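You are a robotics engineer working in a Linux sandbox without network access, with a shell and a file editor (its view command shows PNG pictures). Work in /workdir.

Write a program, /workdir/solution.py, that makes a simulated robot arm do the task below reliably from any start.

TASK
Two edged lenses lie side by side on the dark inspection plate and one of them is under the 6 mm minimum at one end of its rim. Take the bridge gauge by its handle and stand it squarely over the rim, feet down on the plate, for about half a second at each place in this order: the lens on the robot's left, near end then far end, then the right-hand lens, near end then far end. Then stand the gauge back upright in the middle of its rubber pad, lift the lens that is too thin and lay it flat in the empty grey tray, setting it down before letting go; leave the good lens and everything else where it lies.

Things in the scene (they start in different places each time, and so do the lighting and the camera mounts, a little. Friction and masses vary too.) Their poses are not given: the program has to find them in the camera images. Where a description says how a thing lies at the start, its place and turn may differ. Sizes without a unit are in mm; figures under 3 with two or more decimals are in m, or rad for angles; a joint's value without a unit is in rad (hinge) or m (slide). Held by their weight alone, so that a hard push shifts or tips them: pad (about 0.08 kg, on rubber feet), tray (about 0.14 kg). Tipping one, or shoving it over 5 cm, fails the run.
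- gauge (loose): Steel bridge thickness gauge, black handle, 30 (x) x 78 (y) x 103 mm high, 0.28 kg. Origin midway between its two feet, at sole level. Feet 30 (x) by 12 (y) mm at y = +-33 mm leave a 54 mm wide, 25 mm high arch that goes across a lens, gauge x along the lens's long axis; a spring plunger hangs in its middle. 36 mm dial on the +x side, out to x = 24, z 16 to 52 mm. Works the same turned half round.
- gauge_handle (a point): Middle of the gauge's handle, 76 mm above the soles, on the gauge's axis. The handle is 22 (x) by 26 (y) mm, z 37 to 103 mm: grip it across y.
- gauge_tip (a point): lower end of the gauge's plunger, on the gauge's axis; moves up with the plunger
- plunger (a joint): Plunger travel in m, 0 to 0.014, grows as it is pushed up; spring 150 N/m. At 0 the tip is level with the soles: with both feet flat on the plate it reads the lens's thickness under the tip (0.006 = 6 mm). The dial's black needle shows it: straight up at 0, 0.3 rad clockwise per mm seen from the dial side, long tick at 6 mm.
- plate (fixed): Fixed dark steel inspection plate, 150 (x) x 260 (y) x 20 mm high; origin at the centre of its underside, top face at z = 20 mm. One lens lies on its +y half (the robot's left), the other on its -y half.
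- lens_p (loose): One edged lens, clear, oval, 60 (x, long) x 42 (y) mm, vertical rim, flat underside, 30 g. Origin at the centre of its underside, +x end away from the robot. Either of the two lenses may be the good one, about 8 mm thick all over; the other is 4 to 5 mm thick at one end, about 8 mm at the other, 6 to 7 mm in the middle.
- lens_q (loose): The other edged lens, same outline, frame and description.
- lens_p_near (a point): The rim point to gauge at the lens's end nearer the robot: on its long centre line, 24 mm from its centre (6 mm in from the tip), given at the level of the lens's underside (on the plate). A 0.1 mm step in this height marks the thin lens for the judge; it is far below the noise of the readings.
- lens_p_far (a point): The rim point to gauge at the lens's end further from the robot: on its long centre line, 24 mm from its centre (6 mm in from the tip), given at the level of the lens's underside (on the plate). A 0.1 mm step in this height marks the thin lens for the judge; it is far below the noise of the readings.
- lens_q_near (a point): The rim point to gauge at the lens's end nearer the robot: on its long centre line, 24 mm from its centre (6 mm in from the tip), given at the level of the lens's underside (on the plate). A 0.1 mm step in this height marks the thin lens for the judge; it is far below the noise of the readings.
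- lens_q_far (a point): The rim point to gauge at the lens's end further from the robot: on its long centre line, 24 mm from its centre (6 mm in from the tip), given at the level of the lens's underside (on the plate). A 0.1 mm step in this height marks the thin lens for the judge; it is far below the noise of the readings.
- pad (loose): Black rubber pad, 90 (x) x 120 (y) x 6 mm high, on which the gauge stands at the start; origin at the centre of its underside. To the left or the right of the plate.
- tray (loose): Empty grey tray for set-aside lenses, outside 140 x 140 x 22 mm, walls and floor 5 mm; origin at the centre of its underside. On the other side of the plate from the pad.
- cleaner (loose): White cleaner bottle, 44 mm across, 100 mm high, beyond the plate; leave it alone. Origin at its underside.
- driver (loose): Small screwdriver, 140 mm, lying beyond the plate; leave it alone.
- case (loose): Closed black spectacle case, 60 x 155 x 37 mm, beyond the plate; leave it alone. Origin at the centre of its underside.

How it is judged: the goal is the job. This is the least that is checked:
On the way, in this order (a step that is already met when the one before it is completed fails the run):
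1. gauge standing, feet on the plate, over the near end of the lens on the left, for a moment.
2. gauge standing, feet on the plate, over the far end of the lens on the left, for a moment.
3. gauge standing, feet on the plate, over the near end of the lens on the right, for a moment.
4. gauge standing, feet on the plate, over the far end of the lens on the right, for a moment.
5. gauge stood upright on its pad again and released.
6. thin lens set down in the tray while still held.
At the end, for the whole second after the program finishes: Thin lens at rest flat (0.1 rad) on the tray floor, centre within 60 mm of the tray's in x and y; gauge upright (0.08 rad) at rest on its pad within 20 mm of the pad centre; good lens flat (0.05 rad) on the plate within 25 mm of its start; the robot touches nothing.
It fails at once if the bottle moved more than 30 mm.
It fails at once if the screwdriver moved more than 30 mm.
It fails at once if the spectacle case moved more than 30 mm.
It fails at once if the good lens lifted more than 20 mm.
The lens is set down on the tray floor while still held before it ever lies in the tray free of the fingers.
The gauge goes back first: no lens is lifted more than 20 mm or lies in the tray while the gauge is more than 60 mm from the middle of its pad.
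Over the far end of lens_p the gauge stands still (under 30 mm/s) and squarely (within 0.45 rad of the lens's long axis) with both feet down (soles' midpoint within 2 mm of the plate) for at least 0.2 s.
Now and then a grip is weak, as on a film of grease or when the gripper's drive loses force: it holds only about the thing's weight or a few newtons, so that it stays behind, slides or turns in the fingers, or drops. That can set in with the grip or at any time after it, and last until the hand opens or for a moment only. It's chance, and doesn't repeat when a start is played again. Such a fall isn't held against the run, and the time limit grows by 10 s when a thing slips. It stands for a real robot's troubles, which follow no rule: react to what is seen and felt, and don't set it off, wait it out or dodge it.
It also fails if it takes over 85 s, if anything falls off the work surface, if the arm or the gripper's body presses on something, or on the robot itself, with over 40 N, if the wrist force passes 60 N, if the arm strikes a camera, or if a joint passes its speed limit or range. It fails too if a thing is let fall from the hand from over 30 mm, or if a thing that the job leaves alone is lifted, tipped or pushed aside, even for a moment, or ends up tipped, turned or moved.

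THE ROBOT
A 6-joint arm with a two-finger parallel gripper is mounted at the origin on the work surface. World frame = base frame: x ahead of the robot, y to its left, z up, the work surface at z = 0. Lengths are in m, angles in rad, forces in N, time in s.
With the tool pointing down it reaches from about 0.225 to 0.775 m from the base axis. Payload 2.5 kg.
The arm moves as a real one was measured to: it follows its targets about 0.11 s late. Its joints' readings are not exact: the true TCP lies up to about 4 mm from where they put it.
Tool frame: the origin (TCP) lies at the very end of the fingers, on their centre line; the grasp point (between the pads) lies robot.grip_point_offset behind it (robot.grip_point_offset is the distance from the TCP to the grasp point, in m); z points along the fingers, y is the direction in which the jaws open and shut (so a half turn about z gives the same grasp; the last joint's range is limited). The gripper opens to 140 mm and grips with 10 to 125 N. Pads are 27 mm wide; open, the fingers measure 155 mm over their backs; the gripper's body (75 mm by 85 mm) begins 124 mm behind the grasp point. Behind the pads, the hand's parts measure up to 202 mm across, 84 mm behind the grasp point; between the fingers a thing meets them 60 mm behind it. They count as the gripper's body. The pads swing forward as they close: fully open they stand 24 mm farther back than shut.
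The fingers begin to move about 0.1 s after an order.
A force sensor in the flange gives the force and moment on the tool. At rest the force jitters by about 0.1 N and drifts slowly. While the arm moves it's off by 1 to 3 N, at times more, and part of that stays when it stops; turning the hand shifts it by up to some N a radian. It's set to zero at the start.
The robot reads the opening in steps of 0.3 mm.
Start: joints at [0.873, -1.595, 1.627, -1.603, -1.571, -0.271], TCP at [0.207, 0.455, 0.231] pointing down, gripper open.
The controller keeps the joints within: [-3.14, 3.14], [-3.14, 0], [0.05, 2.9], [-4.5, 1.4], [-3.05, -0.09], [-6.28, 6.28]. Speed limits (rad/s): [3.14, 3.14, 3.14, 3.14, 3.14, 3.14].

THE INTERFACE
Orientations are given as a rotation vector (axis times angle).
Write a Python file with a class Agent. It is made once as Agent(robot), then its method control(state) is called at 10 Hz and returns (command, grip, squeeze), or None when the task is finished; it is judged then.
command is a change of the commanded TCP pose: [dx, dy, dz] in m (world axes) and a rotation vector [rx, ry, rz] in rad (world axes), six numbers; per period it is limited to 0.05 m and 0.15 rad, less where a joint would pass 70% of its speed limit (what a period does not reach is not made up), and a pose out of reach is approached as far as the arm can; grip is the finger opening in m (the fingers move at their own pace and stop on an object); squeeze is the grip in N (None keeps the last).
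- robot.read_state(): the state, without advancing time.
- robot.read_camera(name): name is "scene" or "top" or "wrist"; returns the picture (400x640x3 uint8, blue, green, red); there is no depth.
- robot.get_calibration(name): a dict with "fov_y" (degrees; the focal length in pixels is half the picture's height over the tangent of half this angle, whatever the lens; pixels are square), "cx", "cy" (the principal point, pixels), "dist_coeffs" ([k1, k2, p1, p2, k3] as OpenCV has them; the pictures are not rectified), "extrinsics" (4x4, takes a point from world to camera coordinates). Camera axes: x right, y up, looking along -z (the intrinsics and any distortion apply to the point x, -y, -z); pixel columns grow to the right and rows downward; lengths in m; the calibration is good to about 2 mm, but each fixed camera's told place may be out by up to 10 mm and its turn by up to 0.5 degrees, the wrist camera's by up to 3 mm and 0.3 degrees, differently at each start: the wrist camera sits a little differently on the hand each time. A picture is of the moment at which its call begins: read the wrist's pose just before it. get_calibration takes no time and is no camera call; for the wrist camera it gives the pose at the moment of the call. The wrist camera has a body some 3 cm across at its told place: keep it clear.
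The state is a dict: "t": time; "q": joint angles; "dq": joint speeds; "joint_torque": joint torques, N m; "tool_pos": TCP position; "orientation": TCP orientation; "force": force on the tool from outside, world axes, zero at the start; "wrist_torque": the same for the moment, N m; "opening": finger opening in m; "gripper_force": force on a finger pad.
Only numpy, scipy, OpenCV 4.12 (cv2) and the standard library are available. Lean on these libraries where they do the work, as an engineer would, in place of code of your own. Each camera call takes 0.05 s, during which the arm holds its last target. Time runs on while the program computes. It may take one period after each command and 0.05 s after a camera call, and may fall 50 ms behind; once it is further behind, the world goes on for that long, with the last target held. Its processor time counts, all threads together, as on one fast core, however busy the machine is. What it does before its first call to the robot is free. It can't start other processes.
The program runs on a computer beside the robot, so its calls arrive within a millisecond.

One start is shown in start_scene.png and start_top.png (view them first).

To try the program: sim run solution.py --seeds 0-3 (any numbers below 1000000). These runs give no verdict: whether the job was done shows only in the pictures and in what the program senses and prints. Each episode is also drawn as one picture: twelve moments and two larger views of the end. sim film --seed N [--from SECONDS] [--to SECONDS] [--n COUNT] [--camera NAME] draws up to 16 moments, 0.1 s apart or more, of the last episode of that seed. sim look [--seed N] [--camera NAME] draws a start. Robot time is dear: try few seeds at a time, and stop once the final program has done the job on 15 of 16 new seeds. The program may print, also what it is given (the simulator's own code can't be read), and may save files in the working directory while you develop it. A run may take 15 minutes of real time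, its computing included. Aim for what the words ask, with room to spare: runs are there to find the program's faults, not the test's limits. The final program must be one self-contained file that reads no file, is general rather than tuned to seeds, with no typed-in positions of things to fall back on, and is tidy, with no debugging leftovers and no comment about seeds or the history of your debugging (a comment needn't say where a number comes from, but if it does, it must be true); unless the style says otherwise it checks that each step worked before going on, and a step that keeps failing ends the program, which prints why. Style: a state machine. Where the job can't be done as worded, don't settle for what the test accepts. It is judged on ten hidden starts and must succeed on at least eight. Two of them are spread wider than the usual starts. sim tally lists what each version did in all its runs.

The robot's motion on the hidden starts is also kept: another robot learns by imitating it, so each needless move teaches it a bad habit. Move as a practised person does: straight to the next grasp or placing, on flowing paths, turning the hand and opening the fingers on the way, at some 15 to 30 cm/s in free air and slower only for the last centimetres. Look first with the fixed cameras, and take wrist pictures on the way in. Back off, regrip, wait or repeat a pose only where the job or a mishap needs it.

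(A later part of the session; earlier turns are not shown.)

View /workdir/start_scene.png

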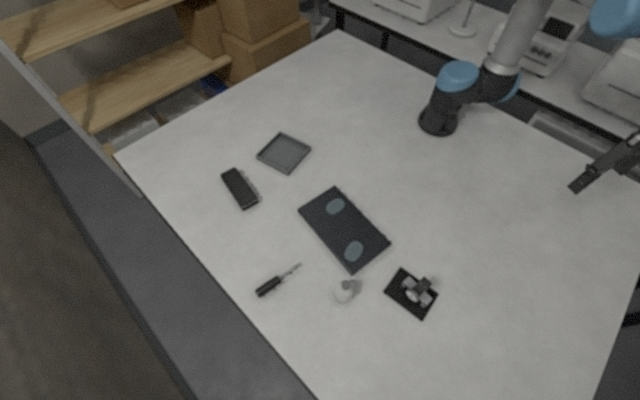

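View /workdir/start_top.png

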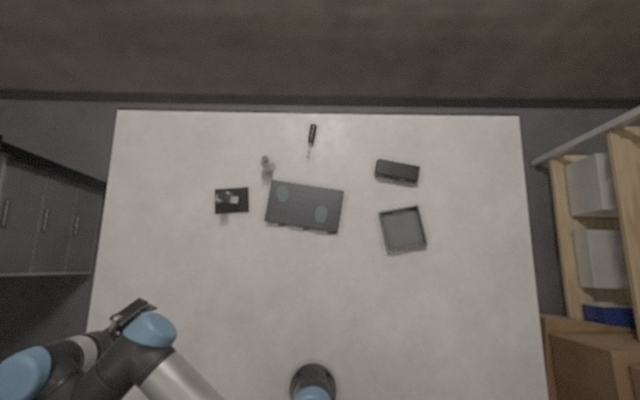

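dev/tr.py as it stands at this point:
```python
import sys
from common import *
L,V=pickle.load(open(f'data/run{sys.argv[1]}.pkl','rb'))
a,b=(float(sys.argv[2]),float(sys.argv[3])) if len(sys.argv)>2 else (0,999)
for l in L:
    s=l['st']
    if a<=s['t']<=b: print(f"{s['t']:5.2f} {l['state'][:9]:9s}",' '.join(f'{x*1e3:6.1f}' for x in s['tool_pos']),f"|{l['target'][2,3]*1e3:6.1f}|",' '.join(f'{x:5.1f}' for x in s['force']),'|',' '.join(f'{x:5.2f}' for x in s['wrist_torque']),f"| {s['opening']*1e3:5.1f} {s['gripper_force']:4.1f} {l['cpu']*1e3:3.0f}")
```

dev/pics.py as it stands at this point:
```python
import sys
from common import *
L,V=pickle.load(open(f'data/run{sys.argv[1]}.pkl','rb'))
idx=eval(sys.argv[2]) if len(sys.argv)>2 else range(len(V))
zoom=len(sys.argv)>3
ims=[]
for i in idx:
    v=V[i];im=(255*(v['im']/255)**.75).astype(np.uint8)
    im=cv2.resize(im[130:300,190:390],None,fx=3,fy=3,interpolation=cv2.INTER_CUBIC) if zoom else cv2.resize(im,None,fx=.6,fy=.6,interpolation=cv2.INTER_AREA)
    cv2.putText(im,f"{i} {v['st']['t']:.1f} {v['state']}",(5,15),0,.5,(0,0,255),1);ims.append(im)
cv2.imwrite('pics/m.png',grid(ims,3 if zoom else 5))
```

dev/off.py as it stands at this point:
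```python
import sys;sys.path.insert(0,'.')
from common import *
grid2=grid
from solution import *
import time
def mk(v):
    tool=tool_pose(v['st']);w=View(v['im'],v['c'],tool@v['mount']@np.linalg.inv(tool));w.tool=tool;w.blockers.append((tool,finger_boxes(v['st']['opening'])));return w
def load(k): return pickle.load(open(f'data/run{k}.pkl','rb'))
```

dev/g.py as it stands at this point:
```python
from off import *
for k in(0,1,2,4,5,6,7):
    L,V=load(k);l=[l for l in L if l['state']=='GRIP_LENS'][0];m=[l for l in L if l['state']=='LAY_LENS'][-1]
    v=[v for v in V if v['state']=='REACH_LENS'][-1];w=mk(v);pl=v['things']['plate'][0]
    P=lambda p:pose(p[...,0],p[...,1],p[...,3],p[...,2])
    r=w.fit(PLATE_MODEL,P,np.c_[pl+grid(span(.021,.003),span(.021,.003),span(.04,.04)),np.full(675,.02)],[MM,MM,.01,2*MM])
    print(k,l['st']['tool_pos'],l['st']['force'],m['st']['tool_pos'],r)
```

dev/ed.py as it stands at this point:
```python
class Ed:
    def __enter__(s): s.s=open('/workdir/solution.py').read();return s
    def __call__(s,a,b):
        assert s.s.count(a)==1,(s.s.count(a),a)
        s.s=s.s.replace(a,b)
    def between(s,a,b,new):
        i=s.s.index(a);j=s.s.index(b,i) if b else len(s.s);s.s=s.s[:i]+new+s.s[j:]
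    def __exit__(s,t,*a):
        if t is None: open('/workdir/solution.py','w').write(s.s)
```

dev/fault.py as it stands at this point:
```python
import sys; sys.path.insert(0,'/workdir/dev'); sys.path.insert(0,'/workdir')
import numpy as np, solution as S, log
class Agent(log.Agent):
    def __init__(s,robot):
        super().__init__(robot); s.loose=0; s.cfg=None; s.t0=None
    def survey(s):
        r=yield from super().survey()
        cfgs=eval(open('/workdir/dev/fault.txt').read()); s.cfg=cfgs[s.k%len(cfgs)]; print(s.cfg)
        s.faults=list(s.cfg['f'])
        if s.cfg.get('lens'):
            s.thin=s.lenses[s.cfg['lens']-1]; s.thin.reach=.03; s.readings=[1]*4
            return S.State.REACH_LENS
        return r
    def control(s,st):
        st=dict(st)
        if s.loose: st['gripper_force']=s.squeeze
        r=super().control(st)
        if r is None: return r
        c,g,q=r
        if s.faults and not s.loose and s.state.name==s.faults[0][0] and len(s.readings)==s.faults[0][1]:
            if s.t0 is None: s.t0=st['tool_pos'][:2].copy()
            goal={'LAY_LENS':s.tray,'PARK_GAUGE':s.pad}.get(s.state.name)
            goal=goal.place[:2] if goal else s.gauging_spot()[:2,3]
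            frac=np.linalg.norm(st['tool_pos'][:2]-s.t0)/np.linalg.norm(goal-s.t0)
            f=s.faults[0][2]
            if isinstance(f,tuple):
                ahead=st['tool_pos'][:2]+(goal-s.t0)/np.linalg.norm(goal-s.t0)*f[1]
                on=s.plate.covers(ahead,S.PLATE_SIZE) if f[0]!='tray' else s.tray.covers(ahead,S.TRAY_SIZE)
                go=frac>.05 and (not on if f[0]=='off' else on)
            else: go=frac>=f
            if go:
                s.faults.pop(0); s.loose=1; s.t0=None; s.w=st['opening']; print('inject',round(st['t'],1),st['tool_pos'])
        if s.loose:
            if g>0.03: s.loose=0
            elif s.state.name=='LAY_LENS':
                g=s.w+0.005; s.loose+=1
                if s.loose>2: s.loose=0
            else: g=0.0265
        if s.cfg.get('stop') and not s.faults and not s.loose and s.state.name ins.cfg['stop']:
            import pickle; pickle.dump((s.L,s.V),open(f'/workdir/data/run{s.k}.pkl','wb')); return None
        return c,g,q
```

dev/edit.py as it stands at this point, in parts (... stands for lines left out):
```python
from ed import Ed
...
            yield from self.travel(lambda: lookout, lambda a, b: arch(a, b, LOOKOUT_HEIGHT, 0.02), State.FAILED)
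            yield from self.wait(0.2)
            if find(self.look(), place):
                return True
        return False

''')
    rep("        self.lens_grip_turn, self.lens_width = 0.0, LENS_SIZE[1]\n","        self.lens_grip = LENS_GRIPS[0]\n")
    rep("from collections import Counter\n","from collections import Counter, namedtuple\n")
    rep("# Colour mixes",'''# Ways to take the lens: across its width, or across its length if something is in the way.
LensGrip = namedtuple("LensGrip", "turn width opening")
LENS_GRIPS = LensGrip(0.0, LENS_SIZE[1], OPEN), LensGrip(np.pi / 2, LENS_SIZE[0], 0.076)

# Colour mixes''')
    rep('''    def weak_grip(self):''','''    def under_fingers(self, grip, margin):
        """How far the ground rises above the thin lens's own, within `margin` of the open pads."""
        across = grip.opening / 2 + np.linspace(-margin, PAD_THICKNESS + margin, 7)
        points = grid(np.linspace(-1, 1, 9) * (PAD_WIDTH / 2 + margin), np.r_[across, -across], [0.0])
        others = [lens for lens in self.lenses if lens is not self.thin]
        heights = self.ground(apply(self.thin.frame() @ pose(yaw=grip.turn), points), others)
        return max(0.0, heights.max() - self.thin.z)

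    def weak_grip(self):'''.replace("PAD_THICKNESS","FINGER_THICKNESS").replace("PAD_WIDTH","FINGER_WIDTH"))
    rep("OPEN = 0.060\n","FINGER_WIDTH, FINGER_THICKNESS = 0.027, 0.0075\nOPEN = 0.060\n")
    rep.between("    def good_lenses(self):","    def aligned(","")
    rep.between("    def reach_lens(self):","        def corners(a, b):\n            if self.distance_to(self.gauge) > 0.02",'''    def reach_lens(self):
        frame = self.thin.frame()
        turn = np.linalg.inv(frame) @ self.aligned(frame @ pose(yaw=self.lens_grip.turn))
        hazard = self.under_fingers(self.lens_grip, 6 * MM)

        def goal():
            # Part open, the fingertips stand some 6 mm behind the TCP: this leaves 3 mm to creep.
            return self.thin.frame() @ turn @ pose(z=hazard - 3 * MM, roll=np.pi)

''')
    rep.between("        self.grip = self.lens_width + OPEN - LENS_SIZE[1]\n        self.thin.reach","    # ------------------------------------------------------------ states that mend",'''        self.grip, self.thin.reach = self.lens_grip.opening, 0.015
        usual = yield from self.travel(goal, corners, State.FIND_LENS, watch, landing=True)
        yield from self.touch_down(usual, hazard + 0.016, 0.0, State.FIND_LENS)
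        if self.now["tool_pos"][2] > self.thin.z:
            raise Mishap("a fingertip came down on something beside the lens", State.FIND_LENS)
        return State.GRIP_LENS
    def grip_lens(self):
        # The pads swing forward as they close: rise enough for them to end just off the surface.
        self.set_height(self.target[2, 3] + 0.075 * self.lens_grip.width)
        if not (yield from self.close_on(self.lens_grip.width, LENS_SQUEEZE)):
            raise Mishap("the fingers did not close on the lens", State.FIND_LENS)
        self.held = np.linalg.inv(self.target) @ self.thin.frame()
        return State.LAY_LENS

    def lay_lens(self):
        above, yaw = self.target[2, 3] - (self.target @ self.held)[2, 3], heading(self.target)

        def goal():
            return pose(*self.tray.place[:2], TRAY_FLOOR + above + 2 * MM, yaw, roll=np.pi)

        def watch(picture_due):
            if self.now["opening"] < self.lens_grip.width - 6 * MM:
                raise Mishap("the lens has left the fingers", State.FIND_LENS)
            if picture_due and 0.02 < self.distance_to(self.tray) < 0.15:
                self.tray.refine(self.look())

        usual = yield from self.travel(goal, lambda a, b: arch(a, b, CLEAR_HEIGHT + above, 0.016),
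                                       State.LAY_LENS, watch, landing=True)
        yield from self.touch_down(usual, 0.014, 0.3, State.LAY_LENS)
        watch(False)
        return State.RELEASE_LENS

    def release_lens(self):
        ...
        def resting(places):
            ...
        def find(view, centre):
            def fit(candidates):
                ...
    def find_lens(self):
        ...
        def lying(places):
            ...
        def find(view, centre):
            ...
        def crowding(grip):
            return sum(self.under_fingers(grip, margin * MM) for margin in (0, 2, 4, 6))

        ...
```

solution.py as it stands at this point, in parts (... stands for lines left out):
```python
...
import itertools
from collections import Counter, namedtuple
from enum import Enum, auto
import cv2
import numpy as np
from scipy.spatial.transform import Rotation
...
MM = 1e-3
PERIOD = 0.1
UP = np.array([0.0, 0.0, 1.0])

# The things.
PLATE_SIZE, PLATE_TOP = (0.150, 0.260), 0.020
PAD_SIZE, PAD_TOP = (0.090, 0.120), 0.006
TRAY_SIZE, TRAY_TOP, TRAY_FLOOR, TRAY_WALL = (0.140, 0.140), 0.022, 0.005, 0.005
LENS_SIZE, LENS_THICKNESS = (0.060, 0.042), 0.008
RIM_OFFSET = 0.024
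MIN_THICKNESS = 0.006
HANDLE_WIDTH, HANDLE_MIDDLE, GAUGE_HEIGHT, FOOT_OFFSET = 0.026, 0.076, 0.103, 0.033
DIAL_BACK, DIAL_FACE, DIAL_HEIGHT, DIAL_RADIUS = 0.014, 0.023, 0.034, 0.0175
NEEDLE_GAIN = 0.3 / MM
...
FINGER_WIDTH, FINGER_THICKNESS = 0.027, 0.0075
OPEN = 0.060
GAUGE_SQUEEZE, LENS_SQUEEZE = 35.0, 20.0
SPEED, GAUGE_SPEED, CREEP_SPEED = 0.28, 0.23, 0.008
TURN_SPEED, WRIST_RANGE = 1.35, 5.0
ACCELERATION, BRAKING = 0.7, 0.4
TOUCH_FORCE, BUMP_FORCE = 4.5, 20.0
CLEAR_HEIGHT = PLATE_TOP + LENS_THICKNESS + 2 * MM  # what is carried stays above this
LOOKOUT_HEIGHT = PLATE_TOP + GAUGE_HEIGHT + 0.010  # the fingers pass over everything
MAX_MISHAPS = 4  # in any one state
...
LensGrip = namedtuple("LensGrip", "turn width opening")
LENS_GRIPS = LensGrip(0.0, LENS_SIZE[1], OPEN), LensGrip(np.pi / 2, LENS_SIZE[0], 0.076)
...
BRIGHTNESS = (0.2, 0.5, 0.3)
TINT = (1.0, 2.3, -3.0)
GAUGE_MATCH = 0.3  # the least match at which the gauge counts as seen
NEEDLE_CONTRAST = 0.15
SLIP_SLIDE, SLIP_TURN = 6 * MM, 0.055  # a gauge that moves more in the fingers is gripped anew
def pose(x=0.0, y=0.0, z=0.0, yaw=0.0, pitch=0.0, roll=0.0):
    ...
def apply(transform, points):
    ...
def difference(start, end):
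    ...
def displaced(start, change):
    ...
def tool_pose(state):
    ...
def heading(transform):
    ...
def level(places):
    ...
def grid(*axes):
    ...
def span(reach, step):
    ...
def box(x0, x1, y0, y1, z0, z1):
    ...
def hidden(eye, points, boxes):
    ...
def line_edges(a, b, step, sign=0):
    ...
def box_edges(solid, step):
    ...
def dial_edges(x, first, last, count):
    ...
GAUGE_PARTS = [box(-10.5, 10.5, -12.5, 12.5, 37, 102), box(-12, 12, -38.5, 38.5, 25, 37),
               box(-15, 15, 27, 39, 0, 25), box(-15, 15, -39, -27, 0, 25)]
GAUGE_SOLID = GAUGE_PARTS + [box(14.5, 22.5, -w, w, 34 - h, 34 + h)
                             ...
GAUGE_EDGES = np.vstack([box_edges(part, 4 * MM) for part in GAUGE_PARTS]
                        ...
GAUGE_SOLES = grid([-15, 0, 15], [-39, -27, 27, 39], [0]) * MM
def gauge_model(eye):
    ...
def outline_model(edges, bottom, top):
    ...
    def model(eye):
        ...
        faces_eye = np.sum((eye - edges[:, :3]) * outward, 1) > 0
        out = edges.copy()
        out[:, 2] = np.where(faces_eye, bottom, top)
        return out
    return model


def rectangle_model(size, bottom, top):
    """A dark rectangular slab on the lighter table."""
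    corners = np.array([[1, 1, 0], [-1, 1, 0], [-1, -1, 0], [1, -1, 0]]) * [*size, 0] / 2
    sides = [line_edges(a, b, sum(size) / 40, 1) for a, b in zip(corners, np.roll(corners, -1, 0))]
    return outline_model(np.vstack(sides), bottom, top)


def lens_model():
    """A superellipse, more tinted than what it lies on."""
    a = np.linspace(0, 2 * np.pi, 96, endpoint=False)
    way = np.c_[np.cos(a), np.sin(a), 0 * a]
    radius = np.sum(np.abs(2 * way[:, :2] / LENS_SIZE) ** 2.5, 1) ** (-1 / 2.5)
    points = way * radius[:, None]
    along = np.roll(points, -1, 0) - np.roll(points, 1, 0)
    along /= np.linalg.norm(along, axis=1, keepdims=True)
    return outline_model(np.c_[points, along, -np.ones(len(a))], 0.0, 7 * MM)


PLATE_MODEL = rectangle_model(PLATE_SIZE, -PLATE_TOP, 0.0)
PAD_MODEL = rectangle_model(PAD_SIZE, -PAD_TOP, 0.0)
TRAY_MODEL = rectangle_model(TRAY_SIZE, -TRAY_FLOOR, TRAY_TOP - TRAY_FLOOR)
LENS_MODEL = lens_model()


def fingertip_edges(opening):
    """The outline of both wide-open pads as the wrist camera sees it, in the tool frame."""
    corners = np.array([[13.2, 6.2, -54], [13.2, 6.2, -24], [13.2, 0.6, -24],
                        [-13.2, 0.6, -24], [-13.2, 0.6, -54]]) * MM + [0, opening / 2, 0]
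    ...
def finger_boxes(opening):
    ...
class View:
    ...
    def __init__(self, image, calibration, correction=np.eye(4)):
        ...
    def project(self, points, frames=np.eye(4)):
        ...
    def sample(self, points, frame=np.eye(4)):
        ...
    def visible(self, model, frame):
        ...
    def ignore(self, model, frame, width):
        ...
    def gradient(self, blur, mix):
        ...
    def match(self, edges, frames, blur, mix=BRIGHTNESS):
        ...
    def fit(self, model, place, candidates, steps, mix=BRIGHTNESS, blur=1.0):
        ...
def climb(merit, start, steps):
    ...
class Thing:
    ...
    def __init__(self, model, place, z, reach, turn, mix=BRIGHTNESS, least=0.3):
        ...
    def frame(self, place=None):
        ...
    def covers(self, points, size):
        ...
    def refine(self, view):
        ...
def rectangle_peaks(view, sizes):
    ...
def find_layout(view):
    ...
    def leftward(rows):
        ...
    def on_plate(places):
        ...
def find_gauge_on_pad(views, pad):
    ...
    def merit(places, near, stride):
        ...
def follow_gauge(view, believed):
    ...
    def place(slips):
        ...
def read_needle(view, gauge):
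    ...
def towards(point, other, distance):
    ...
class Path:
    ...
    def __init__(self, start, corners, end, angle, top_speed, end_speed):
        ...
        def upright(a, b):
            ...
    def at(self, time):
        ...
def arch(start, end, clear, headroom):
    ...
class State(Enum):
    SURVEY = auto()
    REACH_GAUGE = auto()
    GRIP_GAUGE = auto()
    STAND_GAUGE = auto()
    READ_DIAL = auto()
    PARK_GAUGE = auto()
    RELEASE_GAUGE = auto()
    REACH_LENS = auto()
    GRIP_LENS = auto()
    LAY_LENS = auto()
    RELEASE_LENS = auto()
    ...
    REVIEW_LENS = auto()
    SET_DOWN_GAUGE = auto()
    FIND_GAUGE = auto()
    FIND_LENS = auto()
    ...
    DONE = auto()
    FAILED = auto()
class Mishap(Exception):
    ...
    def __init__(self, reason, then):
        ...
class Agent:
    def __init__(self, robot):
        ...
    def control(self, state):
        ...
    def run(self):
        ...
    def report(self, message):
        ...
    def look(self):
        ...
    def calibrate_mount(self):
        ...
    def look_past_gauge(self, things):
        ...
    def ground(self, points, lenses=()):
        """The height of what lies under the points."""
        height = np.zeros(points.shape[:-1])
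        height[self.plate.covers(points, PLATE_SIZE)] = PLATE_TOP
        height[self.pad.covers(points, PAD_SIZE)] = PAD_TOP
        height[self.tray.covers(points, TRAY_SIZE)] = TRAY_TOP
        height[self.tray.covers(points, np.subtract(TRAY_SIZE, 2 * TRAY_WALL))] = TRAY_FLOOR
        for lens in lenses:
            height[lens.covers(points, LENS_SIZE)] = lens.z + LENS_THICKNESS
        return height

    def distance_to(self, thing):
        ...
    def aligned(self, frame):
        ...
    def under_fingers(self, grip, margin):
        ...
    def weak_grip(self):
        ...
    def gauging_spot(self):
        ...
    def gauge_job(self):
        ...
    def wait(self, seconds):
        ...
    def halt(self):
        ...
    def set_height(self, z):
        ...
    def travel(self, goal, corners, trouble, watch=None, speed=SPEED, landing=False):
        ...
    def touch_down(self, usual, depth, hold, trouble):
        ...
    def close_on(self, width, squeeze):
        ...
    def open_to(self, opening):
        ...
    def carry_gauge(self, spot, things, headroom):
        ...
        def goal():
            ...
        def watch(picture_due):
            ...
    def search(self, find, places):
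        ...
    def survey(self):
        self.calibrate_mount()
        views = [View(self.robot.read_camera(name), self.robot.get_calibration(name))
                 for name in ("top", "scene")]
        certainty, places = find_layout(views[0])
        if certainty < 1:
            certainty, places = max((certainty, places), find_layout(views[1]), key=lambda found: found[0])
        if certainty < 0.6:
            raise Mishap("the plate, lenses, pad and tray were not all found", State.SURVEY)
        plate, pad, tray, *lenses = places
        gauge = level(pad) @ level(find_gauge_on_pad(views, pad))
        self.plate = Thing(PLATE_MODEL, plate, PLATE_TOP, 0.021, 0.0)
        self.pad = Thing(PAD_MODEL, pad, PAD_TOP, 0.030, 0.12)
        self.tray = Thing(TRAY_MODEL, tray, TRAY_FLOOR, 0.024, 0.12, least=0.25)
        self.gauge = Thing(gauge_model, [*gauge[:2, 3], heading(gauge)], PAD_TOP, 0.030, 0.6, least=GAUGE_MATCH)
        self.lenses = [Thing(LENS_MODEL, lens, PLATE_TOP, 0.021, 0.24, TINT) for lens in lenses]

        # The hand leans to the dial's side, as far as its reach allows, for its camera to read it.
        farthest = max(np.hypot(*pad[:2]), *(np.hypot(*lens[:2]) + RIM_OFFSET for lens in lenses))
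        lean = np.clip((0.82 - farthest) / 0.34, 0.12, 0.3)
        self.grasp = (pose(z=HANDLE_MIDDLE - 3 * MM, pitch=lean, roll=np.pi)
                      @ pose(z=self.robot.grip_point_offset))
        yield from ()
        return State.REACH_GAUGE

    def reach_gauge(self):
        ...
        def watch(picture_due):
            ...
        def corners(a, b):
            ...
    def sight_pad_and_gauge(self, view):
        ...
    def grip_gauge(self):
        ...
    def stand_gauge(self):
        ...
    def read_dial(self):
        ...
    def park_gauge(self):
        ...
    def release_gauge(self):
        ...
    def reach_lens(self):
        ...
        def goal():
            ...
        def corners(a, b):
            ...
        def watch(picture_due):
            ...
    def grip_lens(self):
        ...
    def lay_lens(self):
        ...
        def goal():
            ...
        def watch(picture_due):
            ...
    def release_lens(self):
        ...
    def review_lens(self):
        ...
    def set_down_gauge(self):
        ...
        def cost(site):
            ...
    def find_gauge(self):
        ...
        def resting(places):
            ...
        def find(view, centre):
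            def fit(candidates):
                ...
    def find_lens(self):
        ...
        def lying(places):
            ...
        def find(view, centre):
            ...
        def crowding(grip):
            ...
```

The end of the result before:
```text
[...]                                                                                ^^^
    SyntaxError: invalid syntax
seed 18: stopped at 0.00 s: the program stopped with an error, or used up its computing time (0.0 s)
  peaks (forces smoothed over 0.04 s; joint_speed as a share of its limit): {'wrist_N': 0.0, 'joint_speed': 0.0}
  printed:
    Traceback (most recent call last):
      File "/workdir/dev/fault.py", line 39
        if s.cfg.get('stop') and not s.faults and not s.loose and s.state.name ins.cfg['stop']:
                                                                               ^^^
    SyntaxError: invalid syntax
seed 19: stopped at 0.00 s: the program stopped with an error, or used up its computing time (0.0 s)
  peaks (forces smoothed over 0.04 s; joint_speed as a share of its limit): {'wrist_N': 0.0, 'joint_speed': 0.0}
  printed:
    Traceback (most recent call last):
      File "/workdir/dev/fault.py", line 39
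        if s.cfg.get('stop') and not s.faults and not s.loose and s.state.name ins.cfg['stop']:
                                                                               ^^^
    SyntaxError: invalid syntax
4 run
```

```bash
cd /workdir; sed -i 's/name ins.cfg/name in s.cfg/' dev/fault.py; python3 -m py_compile dev/fault.py solution.py && sim run dev/fault.py --seeds 16-19
```

```text
seed 16: ran (27.63 s, 1.53 s of it while the program computed)
  peaks (forces smoothed over 0.04 s; joint_speed as a share of its limit): {'wrist_N': 21.25, 'joint_speed': 0.31}
  printed:
    log 19
    {'f': [('LAY_LENS', 4, ('tray', 0.07)), ('LAY_LENS', 4, ('tray', 0.0))], 'lens': 2}
    inject 6.1 [ 0.5174 -0.2606  0.0432]
    inject 6.4 [ 0.5068 -0.3421  0.0428]
      6.5 s  LAY_LENS: the lens has left the fingers
    find lens [ 0.5048 -0.3182  0.03  ] 0.0
     10.5 s  REACH_LENS: a fingertip came down on something beside the lens
    find lens [ 0.505  -0.3185  0.045 ] 0.0
     14.4 s  REACH_LENS: a fingertip came down on something beside the lens
    find lens [ 0.5051 -0.3186  0.06  ] 0.0
     18.3 s  REACH_LENS: a fingertip came down on something beside the lens
    find lens [ 0.5051 -0.3185  0.065 ] 0.0
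     22.1 s  REACH_LENS: a fingertip came down on something beside the lens
    find lens [ 0.5051 -0.3186  0.045 ] 0.0
     26.0 s  REACH_LENS: a fingertip came down on something beside the lens
     26.0 s  FAILED: giving up, because a fingertip came down on something beside the lens
seed 17: ran (9.96 s, 0.51 s of it while the program computed)
  peaks (forces smoothed over 0.04 s; joint_speed as a share of its limit): {'wrist_N': 10.16, 'joint_speed': 0.19}
  printed:
    log 17
    {'f': [('STAND_GAUGE', 0, ('on', 0.06))], 'stop': ['READ_DIAL']}
    inject 4.3 [0.5217 0.138  0.0979]
      4.7 s  STAND_GAUGE: the gauge has slipped in the fingers
    find gauge [0.574  0.0693 0.0533] 0.5006468296051025 0.4158347249031067 [0.   0.   1.   0.02]
      8.6 s  READ_DIAL: left lens, near end: 7.9 mm
seed 18: ran (10.97 s, 0.57 s of it while the program computed)
  peaks (forces smoothed over 0.04 s; joint_speed as a share of its limit): {'wrist_N': 13.24, 'joint_speed': 0.22}
  printed:
    log 16
    {'f': [('STAND_GAUGE', 0, ('on', 0.1))], 'stop': ['READ_DIAL']}
    inject 4.8 [0.4778 0.1731 0.098 ]
      5.0 s  STAND_GAUGE: the gauge has slipped in the fingers
    find gauge [0.4741 0.1262 0.2479] 0.49490419030189514 0.4619515836238861 [0. 0. 1. 0.]
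      9.6 s  READ_DIAL: left lens, near end: 7.8 mm
seed 19: ran (32.91 s, 0.66 s of it while the program computed)
  peaks (forces smoothed over 0.04 s; joint_speed as a share of its limit): {'wrist_N': 22.53, 'joint_speed': 0.35}
  printed:
    log 18
    {'f': [('PARK_GAUGE', 4, ('off', 0.06)), ('LAY_LENS', 4, ('off', 0.05))]}
      8.1 s  READ_DIAL: left lens, near end: 7.7 mm
     10.0 s  READ_DIAL: left lens, far end: 7.7 mm
     12.4 s  READ_DIAL: right lens, near end: 7.5 mm
     14.2 s  READ_DIAL: right lens, far end: 3.9 mm
    inject 14.9 [ 0.5048 -0.0778  0.0957]
     15.4 s  PARK_GAUGE: the gauge has slipped in the fingers
    find gauge [ 0.5393 -0.1791 -0.107 ] 0.48285794258117676 0.43248334527015686 [-0.  0.  1.  0.]
    inject 23.6 [0.4632 0.0293 0.0434]
     24.0 s  LAY_LENS: the lens has left the fingers
    find lens [ 0.4279  0.0946 -0.15  ] 0.0
     31.6 s  RELEASE_LENS: the thin lens lies in the tray
seed 16 drawn, picture: /workdir/pics/film_42_16.png
seed 17 drawn, picture: /workdir/pics/film_42_17.png
seed 18 drawn, picture: /workdir/pics/film_42_18.png
seed 19 drawn, picture: /workdir/pics/film_42_19.png
4 run
```

```bash
cd /workdir; python3 dev/tr.py 19 9.0 10.8;  python3 dev/pics.py 19 "range(5,20)"; cp pics/m.png pics/m2.png;  python3 dev/tr.py 17 4.2 5.4; python3 dev/tr.py 18 14.8 16;python3 dev/tr.py 18 23.5 24.2
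```

View /workdir/pics/m2.png

```text
 9.03 REACH_LEN  498.5 -324.5  130.1 |  88.4|  -1.5   2.6   1.8 |  0.10 -0.23 -0.10 |  60.0  0.0   0
 9.13 REACH_LEN  501.9 -321.3  111.2 |  67.8|  -3.2   2.5   2.4 |  0.05 -0.10 -0.11 |  60.0  0.0  17
 9.28 REACH_LEN  503.8 -319.0   86.0 |  50.9|  -1.7   0.3   1.1 |  0.03 -0.08 -0.06 |  60.0  0.0   1
 9.38 REACH_LEN  504.6 -318.4   68.4 |  37.5|  -3.7   1.3  -1.2 |  0.08  0.07 -0.09 |  60.0  0.0  15
 9.53 REACH_LEN  504.9 -318.0   49.5 |  27.8|  -2.8   1.6   1.2 |  0.03  0.12 -0.09 |  60.0  0.0  14
 9.68 REACH_LEN  505.2 -318.0   36.5 |  21.6|  -3.3   1.2   1.0 |  0.04  0.15 -0.08 |  60.0  0.0   0
 9.78 REACH_LEN  505.4 -317.9   28.5 |  19.0|  -2.1   1.1   0.1 |  0.07  0.13 -0.09 |  60.0  0.0   1
 9.88 REACH_LEN  505.5 -317.7   22.5 |  18.2|  -2.6   0.5   0.9 |  0.01  0.15 -0.07 |  60.0  0.0   0
 9.98 REACH_LEN  505.5 -317.7   19.5 |  17.4|  -2.3   1.4   0.1 |  0.05  0.12 -0.08 |  60.0  0.0   0
10.08 REACH_LEN  505.6 -317.7   18.3 |  16.6|  -2.7   1.2   0.2 |  0.07  0.11 -0.08 |  60.0  0.0   0
10.18 REACH_LEN  505.6 -317.8   17.5 |  15.8|  -2.7   1.2   0.0 |  0.07  0.11 -0.08 |  60.0  0.0   0
10.28 REACH_LEN  505.6 -317.8   16.7 |  15.0|  -2.6   1.5  -0.0 |  0.06  0.11 -0.09 |  60.0  0.0   0
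10.38 REACH_LEN  505.6 -317.8   15.9 |  14.2|  -4.1   2.3   4.7 |  0.27  0.51 -0.12 |  60.0  2.4   0
10.48 FIND_LENS  505.8 -318.1   15.7 |  15.7|  -5.0   4.4  12.0 |  0.62  1.02 -0.18 |  60.0  6.0   1
10.58 FIND_LENS  506.0 -318.2   15.7 |  15.7|  -4.6   4.4  10.8 |  0.65  0.88 -0.18 |  60.0  5.5   0
10.68 FIND_LENS  506.0 -318.1   15.9 |  15.7|  -2.9   2.6   3.7 |  0.27  0.26 -0.10 |  60.0  1.6   0
10.78 FIND_LENS  506.0 -318.1   16.0 |  18.9|  -2.6   2.2   3.0 |  0.20  0.14 -0.08 |  60.0  1.4   0
 4.24 STAND_GAU  508.4  156.0   97.9 |  98.1|   1.0   1.1  -2.3 |  0.14 -0.75  0.03 |  25.1 34.2   0
 4.34 STAND_GAU  521.7  138.0   97.9 |  98.2|   1.2   0.4  -3.1 |  0.09 -0.80  0.04 |  25.1 34.2  38
 4.49 STAND_GAU  536.8  116.9   97.8 |  98.2|  -0.6   0.7  -2.9 |  0.36 -0.62 -0.03 |  25.1 35.0   0
 4.59 STAND_GAU  548.9  100.3   98.1 |  97.5|   2.5  -2.2  -1.2 | -0.37 -0.71  0.18 |  26.4 35.0   0
 4.69 SET_DOWN_  562.0   81.7   98.0 |  97.7|   2.1  -0.6  -0.2 |  0.05 -0.55  0.06 |  26.4 35.0  25
 4.84 SET_DOWN_  573.2   65.2   97.3 |  97.7|   2.8  -2.1   0.1 | -0.19 -0.67  0.13 |  26.4 35.0   0
 4.94 SET_DOWN_  571.2   68.2   97.4 |  97.7|   1.7  -0.3  -0.3 |  0.07 -0.52  0.07 |  26.4 35.0   0
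 5.04 FIND_GAUG  570.6   69.2   97.5 |  97.7|   1.7  -0.7  -0.5 | -0.03 -0.59  0.08 |  26.4 35.0  21
 5.19 FIND_GAUG  570.5   69.3   97.6 |  97.7|   1.6  -0.8  -0.2 | -0.06 -0.62  0.08 |  26.4  0.2   0
 5.29 FIND_GAUG  570.5   69.4   97.6 |  97.7|   1.2  -0.6  -0.1 |  0.07 -0.53  0.04 |  48.8  0.0   0
 5.39 FIND_GAUG  570.5   69.4   97.6 |  97.7|   0.9  -0.5   0.0 |  0.07 -0.51  0.05 |  73.9  0.0   0
14.82 PARK_GAUG  500.9  -63.3   93.0 |  97.9|  -0.4   1.7  -3.4 |  0.20 -0.76 -0.09 |  25.1 35.0   1
14.93 PARK_GAUG  504.8  -77.8   95.7 |  98.3|   0.1   0.9  -2.9 |  0.07 -0.81 -0.04 |  25.1 35.0   0
15.03 PARK_GAUG  510.1  -98.0   97.4 |  98.2|   0.9   1.6  -3.1 | -0.05 -0.82 -0.02 |  25.1 35.0  22
15.18 PARK_GAUG  516.4 -122.6   97.9 |  98.0|  -1.1   4.7  -4.3 |  0.73 -0.63 -0.21 |  26.4 35.0   0
15.28 PARK_GAUG  521.6 -142.0   97.9 |  97.9|   0.3   0.4  -2.6 |  0.07 -0.78 -0.04 |  26.4 35.0   0
15.38 SET_DOWN_  527.2 -163.5   97.8 |  97.8|   0.6   0.2  -0.8 | -0.03 -0.57 -0.01 |  26.4 35.0  23
15.53 SET_DOWN_  532.0 -182.9   97.5 |  97.8|   2.2  -3.1  -0.4 | -0.69 -0.75  0.15 |  26.4 35.0   0
15.62 SET_DOWN_  531.1 -179.5   97.6 |  97.8|   1.2  -0.4  -1.5 | -0.08 -0.63 -0.00 |  26.4 35.0   0
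15.72 FIND_GAUG  530.9 -178.3   97.7 |  97.8|   0.5  -1.0  -0.9 | -0.17 -0.64  0.04 |  26.4 35.0  20
15.88 FIND_GAUG  530.8 -178.2   97.7 |  97.8|   0.5  -1.0  -0.8 | -0.19 -0.65  0.04 |  26.4  0.3   0
15.97 FIND_GAUG  530.8 -178.1   97.7 |  97.8|   0.6  -0.7  -0.5 | -0.03 -0.57  0.00 |  48.8  0.0   0
23.57 LAY_LENS   463.2   29.3   43.4 |  43.4|  -0.0  -1.8  -3.4 | -0.00 -0.02  0.00 |  40.0 19.7   1
23.68 LAY_LENS   457.8   56.5   43.5 |  43.4|  -0.2  -0.8  -1.3 |  0.01 -0.01 -0.01 |  40.0 20.0   1
23.77 LAY_LENS   452.3   83.7   43.5 |  43.4|   0.7  -0.3   0.5 |  0.03  0.00 -0.02 |  45.1  0.0   0
23.88 LAY_LENS   446.7  111.0   43.5 |  43.4|   0.4  -0.6  -0.8 |  0.01 -0.01  0.00 |  45.1  0.0   1
23.98 FIND_LENS  441.2  138.2   43.5 |  43.5|   1.4   0.1   0.5 |  0.02 -0.01 -0.01 |  22.7  0.0   0
24.07 FIND_LENS  437.0  158.0   43.6 |  43.5|   0.8   3.5  -1.6 |  0.52  0.11 -0.00 |   0.7  0.0   0
24.18 FIND_LENS  437.1  157.2   43.5 |  43.5|   1.2  -0.4  -0.9 | -0.04 -0.03 -0.01 |   0.0  0.0   0
```

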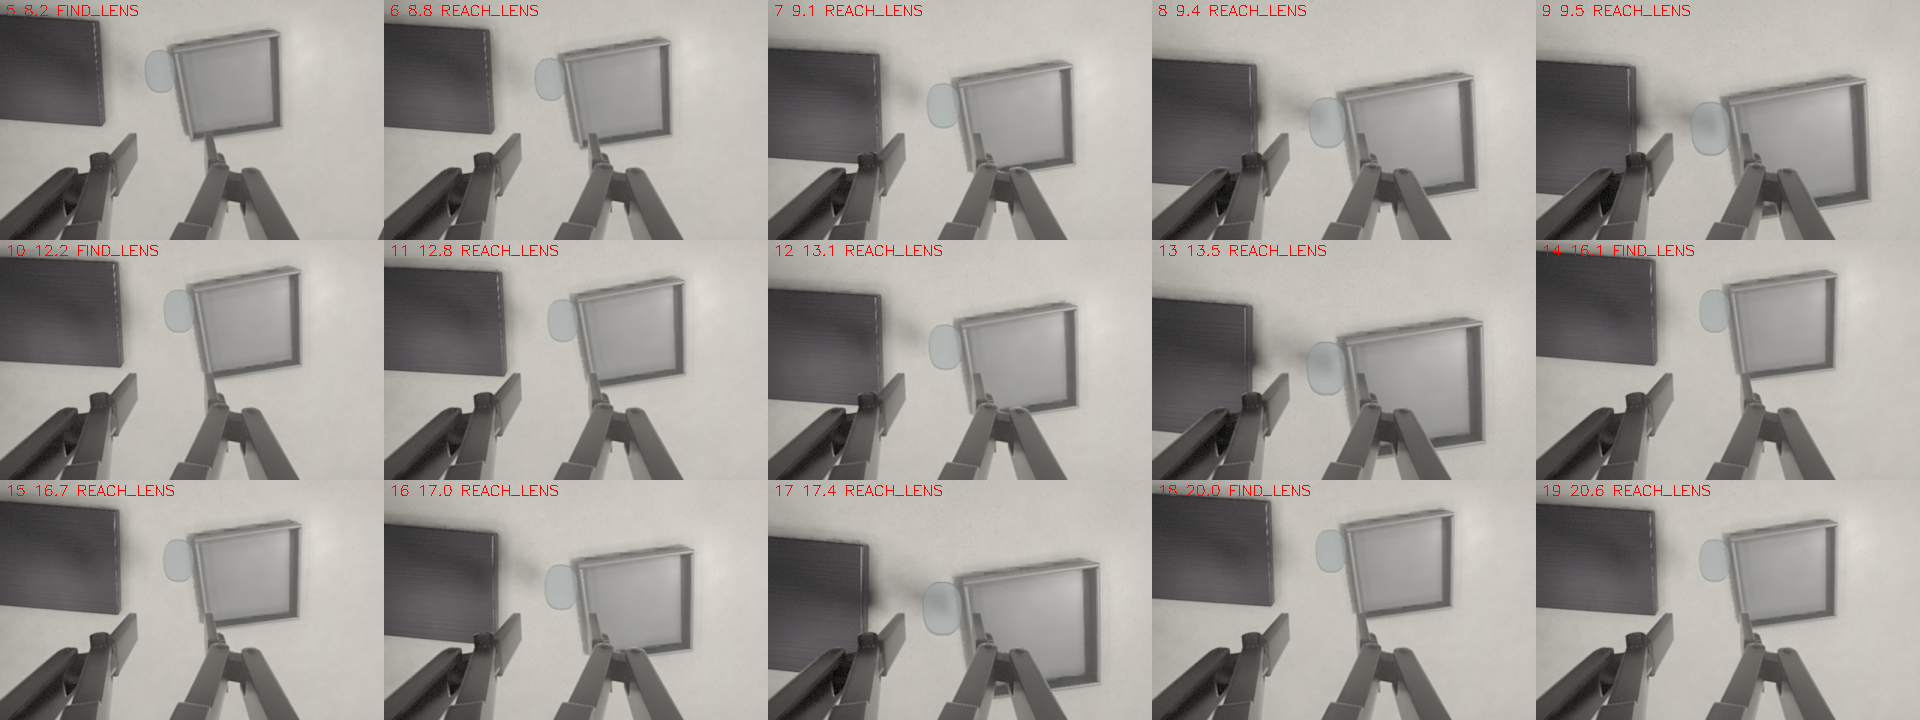

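```bash
cd /workdir; cat > dev/g.py <<'E'
from off import *
ims=[]
def draw(w,sets):
    im=cv2.resize((255*(w.image/255)**.8).astype(np.uint8),None,fx=1.5,fy=1.5)
    for m,T in sets:
        e,sh=w.visible(m,T)
        for a,b in zip(*w.project(e[:,:3],T)): cv2.circle(im,(round(a*1.5+.25),round(b*1.5+.25)),1,(0,0,255),-1)
    return im
for k,i in((19,6),(19,11),(18,-2),(11,-1),(9,-1),(14,18)):
    L,V=load(k);v=V[i];w=mk(v);t=v['things'];F=lambda n:pose(*t[n][0][:2],t[n][1],t[n][0][2])
    print(t['tray'],t['plate'])
    ims.append(draw(w,[(TRAY_MODEL,F('tray')),(PLATE_MODEL,F('plate')),(LENS_MODEL,F('l0')),(LENS_MODEL,F('l1'))]))
cv2.imwrite('pics/m.png',grid2(ims,2))
E
python3 dev/g.py
```

View /workdir/pics/m.png

```text
(array([ 0.4881, -0.4118,  0.1895]), 0.005, True) (array([ 0.5201, -0.0899, -0.0873]), 0.02, False)
(array([ 0.4881, -0.4114,  0.1912]), 0.005, True) (array([ 0.5201, -0.0899, -0.0873]), 0.02, False)
(array([ 0.4007,  0.3367, -0.1745]), 0.005, False) (array([ 0.524 ,  0.0223, -0.182 ]), 0.02, True)
(array([ 0.539 , -0.3839,  0.1945]), 0.005, True) (array([ 0.5486, -0.0356, -0.1695]), 0.02, True)
(array([ 0.4401, -0.3006, -0.0873]), 0.005, False) (array([ 0.6756, -0.0314, -0.1345]), 0.02, True)
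(array([ 0.5195, -0.3037, -0.0873]), 0.005, False) (array([ 0.5737, -0.0177, -0.1745]), 0.02, False)
```

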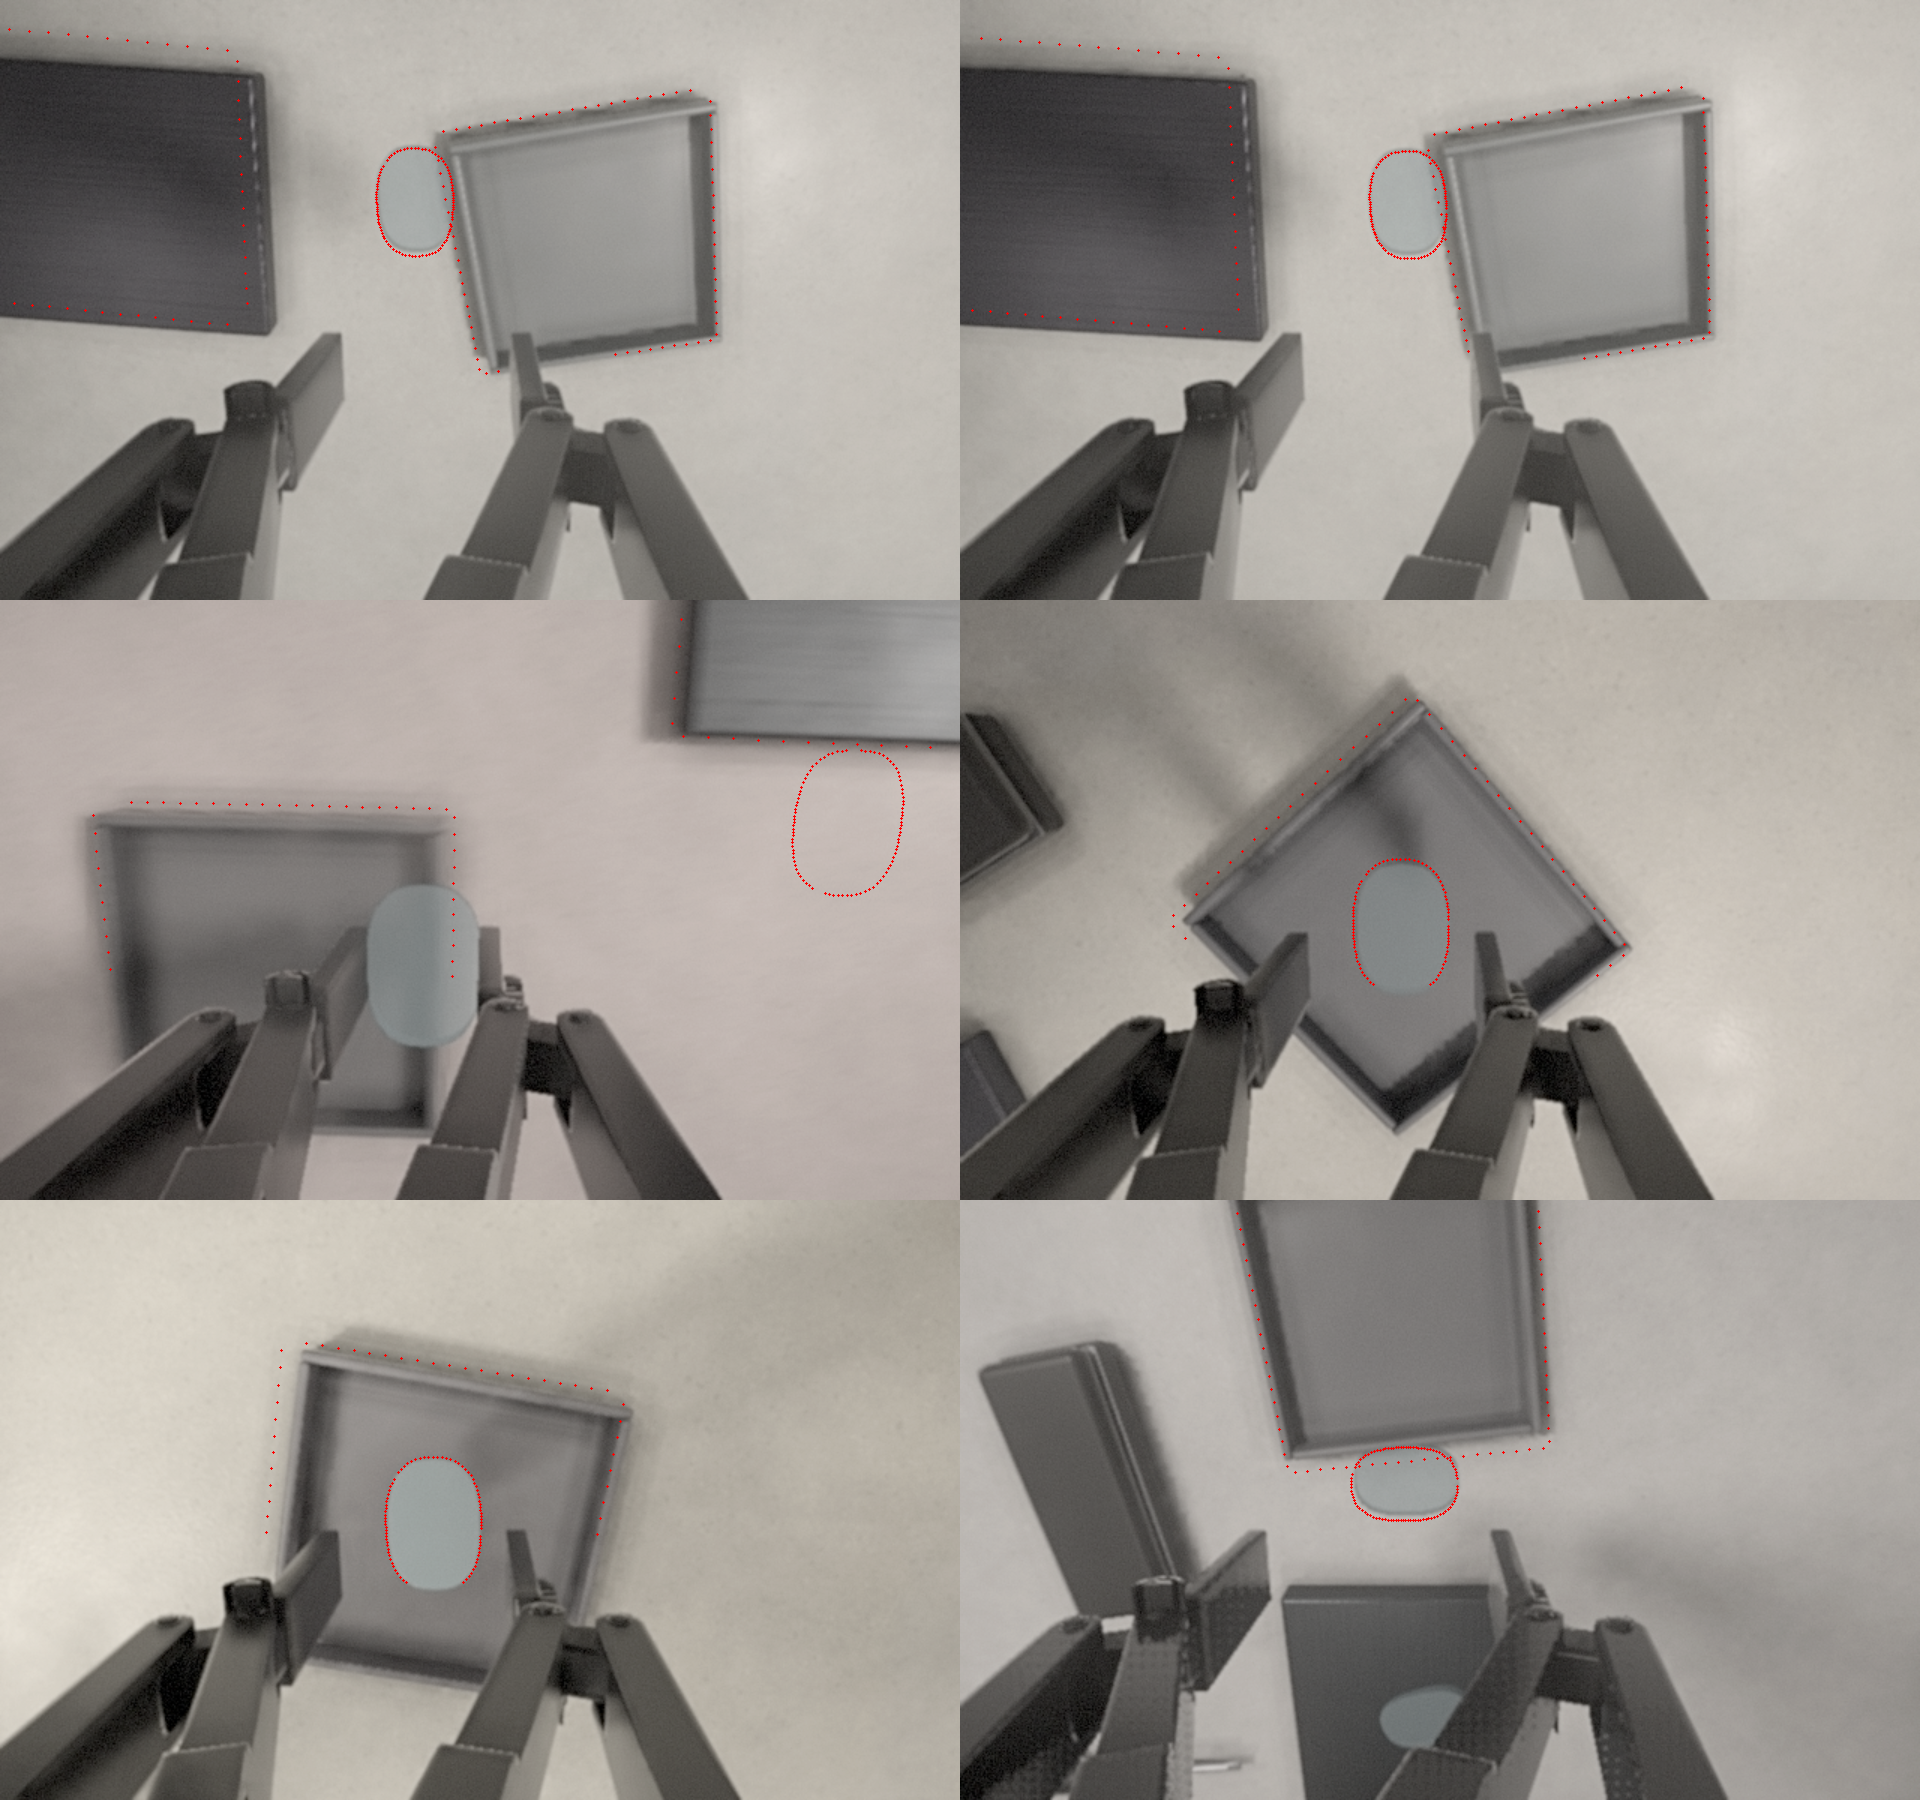

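```bash
cd /workdir; cat > dev/edit.py <<'E'
from ed import Ed
with Ed() as rep:
    rep.between("def rectangle_model(","def lens_model(",'''def rectangle_edges(size, z, sign):
    corners = np.array([[1, 1, 0], [-1, 1, 0], [-1, -1, 0], [1, -1, 0]]) * [*size, 0] / 2 + z * UP
    return np.vstack([line_edges(a, b, sum(size) / 40, sign) for a, b in zip(corners, np.roll(corners, -1, 0))])


def tray_model(eye):
    """Both edges of the tray's rim."""
    return np.vstack([rectangle_edges(size, TRAY_TOP - TRAY_FLOOR, 0) for size in (TRAY_SIZE, TRAY_INSIDE)])


''')
    rep('''PLATE_MODEL = rectangle_model(PLATE_SIZE, -PLATE_TOP, 0.0)
PAD_MODEL = rectangle_model(PAD_SIZE, -PAD_TOP, 0.0)
TRAY_MODEL = rectangle_model(TRAY_SIZE, -TRAY_FLOOR, TRAY_TOP - TRAY_FLOOR)
''','''PLATE_MODEL = outline_model(rectangle_edges(PLATE_SIZE, 0.0, 1), -PLATE_TOP, 0.0)
PAD_MODEL = outline_model(rectangle_edges(PAD_SIZE, 0.0, 1), -PAD_TOP, 0.0)
''')
    rep("TRAY_SIZE, TRAY_TOP, TRAY_FLOOR, TRAY_WALL = (0.140, 0.140), 0.022, 0.005, 0.005","TRAY_SIZE, TRAY_INSIDE, TRAY_TOP, TRAY_FLOOR = (0.140, 0.140), (0.130, 0.130), 0.022, 0.005")
    rep("np.subtract(TRAY_SIZE, 2 * TRAY_WALL)","TRAY_INSIDE")
    rep("Thing(TRAY_MODEL,","Thing(tray_model,")
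    rep.between("    def under_fingers(","    def weak_grip(",'''    def under_fingers(self, grip):
        """How far the ground rises above the thin lens's own, where the pads come down and close."""
        margin = 6 * MM
        across = np.arange(grip.width / 2, grip.opening / 2 + FINGER_THICKNESS + margin, 2 * MM)
        points = grid(span(FINGER_WIDTH / 2 + margin, 2 * MM), np.r_[across, -across], [0.0])
        others = [lens for lens in self.lenses if lens is not self.thin]
        heights = self.ground(apply(self.thin.frame() @ pose(yaw=grip.turn), points), others)
        return np.maximum(heights - self.thin.z, 0.0)

''')
    rep("self.under_fingers(self.lens_grip, 6 * MM)","self.under_fingers(self.lens_grip).max()")
    rep('''        if self.now["tool_pos"][2] > self.thin.z:
            raise Mishap("a fingertip came down on something beside the lens", State.FIND_LENS)
''','')
    rep('''            raise Mishap("the fingers did not close on the lens", State.FIND_LENS)
''','''            self.missed_grips[self.lens_grip] += 1
            raise Mishap("the fingers did not close on the lens", State.FIND_LENS)
''')
    rep("        self.lens_grip = LENS_GRIPS[0]\n","        self.lens_grip, self.missed_grips = LENS_GRIPS[0], Counter()\n")
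    rep("return sum(self.under_fingers(grip, margin * MM) for margin in (0, 2, 4, 6))","return self.missed_grips[grip], np.mean(self.under_fingers(grip) > 0)")
    rep("usual, 0.014, 0.3, State.LAY_LENS","usual, 0.030, 0.3, State.LAY_LENS")
E
python3 dev/edit.py; cat > dev/g.py <<'E'
from off import *
for k in (2,4,7,8,9,10,11,14,18,19):
    L,V=load(k);out=[]
    for v in V:
        if v['state'] in('LAY_LENS','RELEASE_LENS','FIND_LENS'):
            w=mk(v);t=v['things']['tray'];T=Thing(tray_model,t[0],.005,0,0)
            if w.visible(tray_model,T.frame())[1]<.5: continue
            C=t[0]+grid(span(.024,.003),span(.024,.003),span(.12,.06))
            p,m,sh=w.fit(tray_model,T.frame,C,[MM,MM,.02]);_,mf,_=w.fit(tray_model,T.frame,C[np.linalg.norm(C[:,:2]-p[:2],axis=1)>.012],[MM,MM,.02])
            print(k,v['state'],p,round(m,2),round(mf,2),round(sh,2))
E
python3 dev/g.py
```

```text
2 LAY_LENS [ 0.5111 -0.3469  0.0873] 0.41 0.31 0.48
2 RELEASE_LENS [ 0.5107 -0.3475  0.0748] 0.47 0.37 0.49
4 RELEASE_LENS [ 0.3683 -0.3377  0.0523] 0.44 0.39 0.48
7 RELEASE_LENS [ 0.4508 -0.3012  0.167 ] 0.49 0.38 0.48
8 LAY_LENS [ 0.404   0.3869 -0.192 ] 0.49 0.43 0.76
8 LAY_LENS [ 0.4041  0.3882 -0.197 ] 0.49 0.36 0.55
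8 RELEASE_LENS [ 0.4044  0.3888 -0.1936] 0.44 0.36 0.49
9 RELEASE_LENS [ 0.4371 -0.3047 -0.1148] 0.45 0.34 0.52
10 LAY_LENS [ 0.5984 -0.2472 -0.0948] 0.42 0.38 0.51
10 RELEASE_LENS [ 0.599  -0.2435 -0.0823] 0.43 0.42 0.48
11 LAY_LENS [ 0.539  -0.3856  0.1895] 0.49 0.38 0.71
11 RELEASE_LENS [ 0.5365 -0.3869  0.1945] 0.48 0.42 0.56
14 FIND_LENS [ 0.5243 -0.3094 -0.0673] 0.53 0.47 1.0
14 LAY_LENS [ 0.5199 -0.3119 -0.0673] 0.48 0.42 0.63
14 FIND_LENS [ 0.5205 -0.3063 -0.0723] 0.51 0.5 0.52
14 FIND_LENS [ 0.5206 -0.3114 -0.0648] 0.53 0.48 1.0
14 LAY_LENS [ 0.5209 -0.3086 -0.0623] 0.49 0.48 0.59
14 LAY_LENS [ 0.5201 -0.3136 -0.0673] 0.45 0.44 0.65
14 RELEASE_LENS [ 0.5205 -0.3067 -0.0748] 0.52 0.5 0.52
18 LAY_LENS [ 0.4002  0.3404 -0.167 ] 0.37 0.35 0.49
18 RELEASE_LENS [ 0.3997  0.3374 -0.1745] 0.54 0.36 0.51
19 LAY_LENS [ 0.4921 -0.4144  0.1895] 0.51 0.48 0.54
19 FIND_LENS [ 0.4861 -0.4182  0.182 ] 0.53 0.38 0.96
19 FIND_LENS [ 0.4858 -0.4157  0.182 ] 0.53 0.41 0.92
19 FIND_LENS [ 0.486  -0.4159  0.1787] 0.52 0.41 0.9
19 FIND_LENS [ 0.486  -0.4162  0.177 ] 0.53 0.41 0.91
19 FIND_LENS [ 0.4893 -0.4157  0.1729] 0.48 0.38 0.93
```

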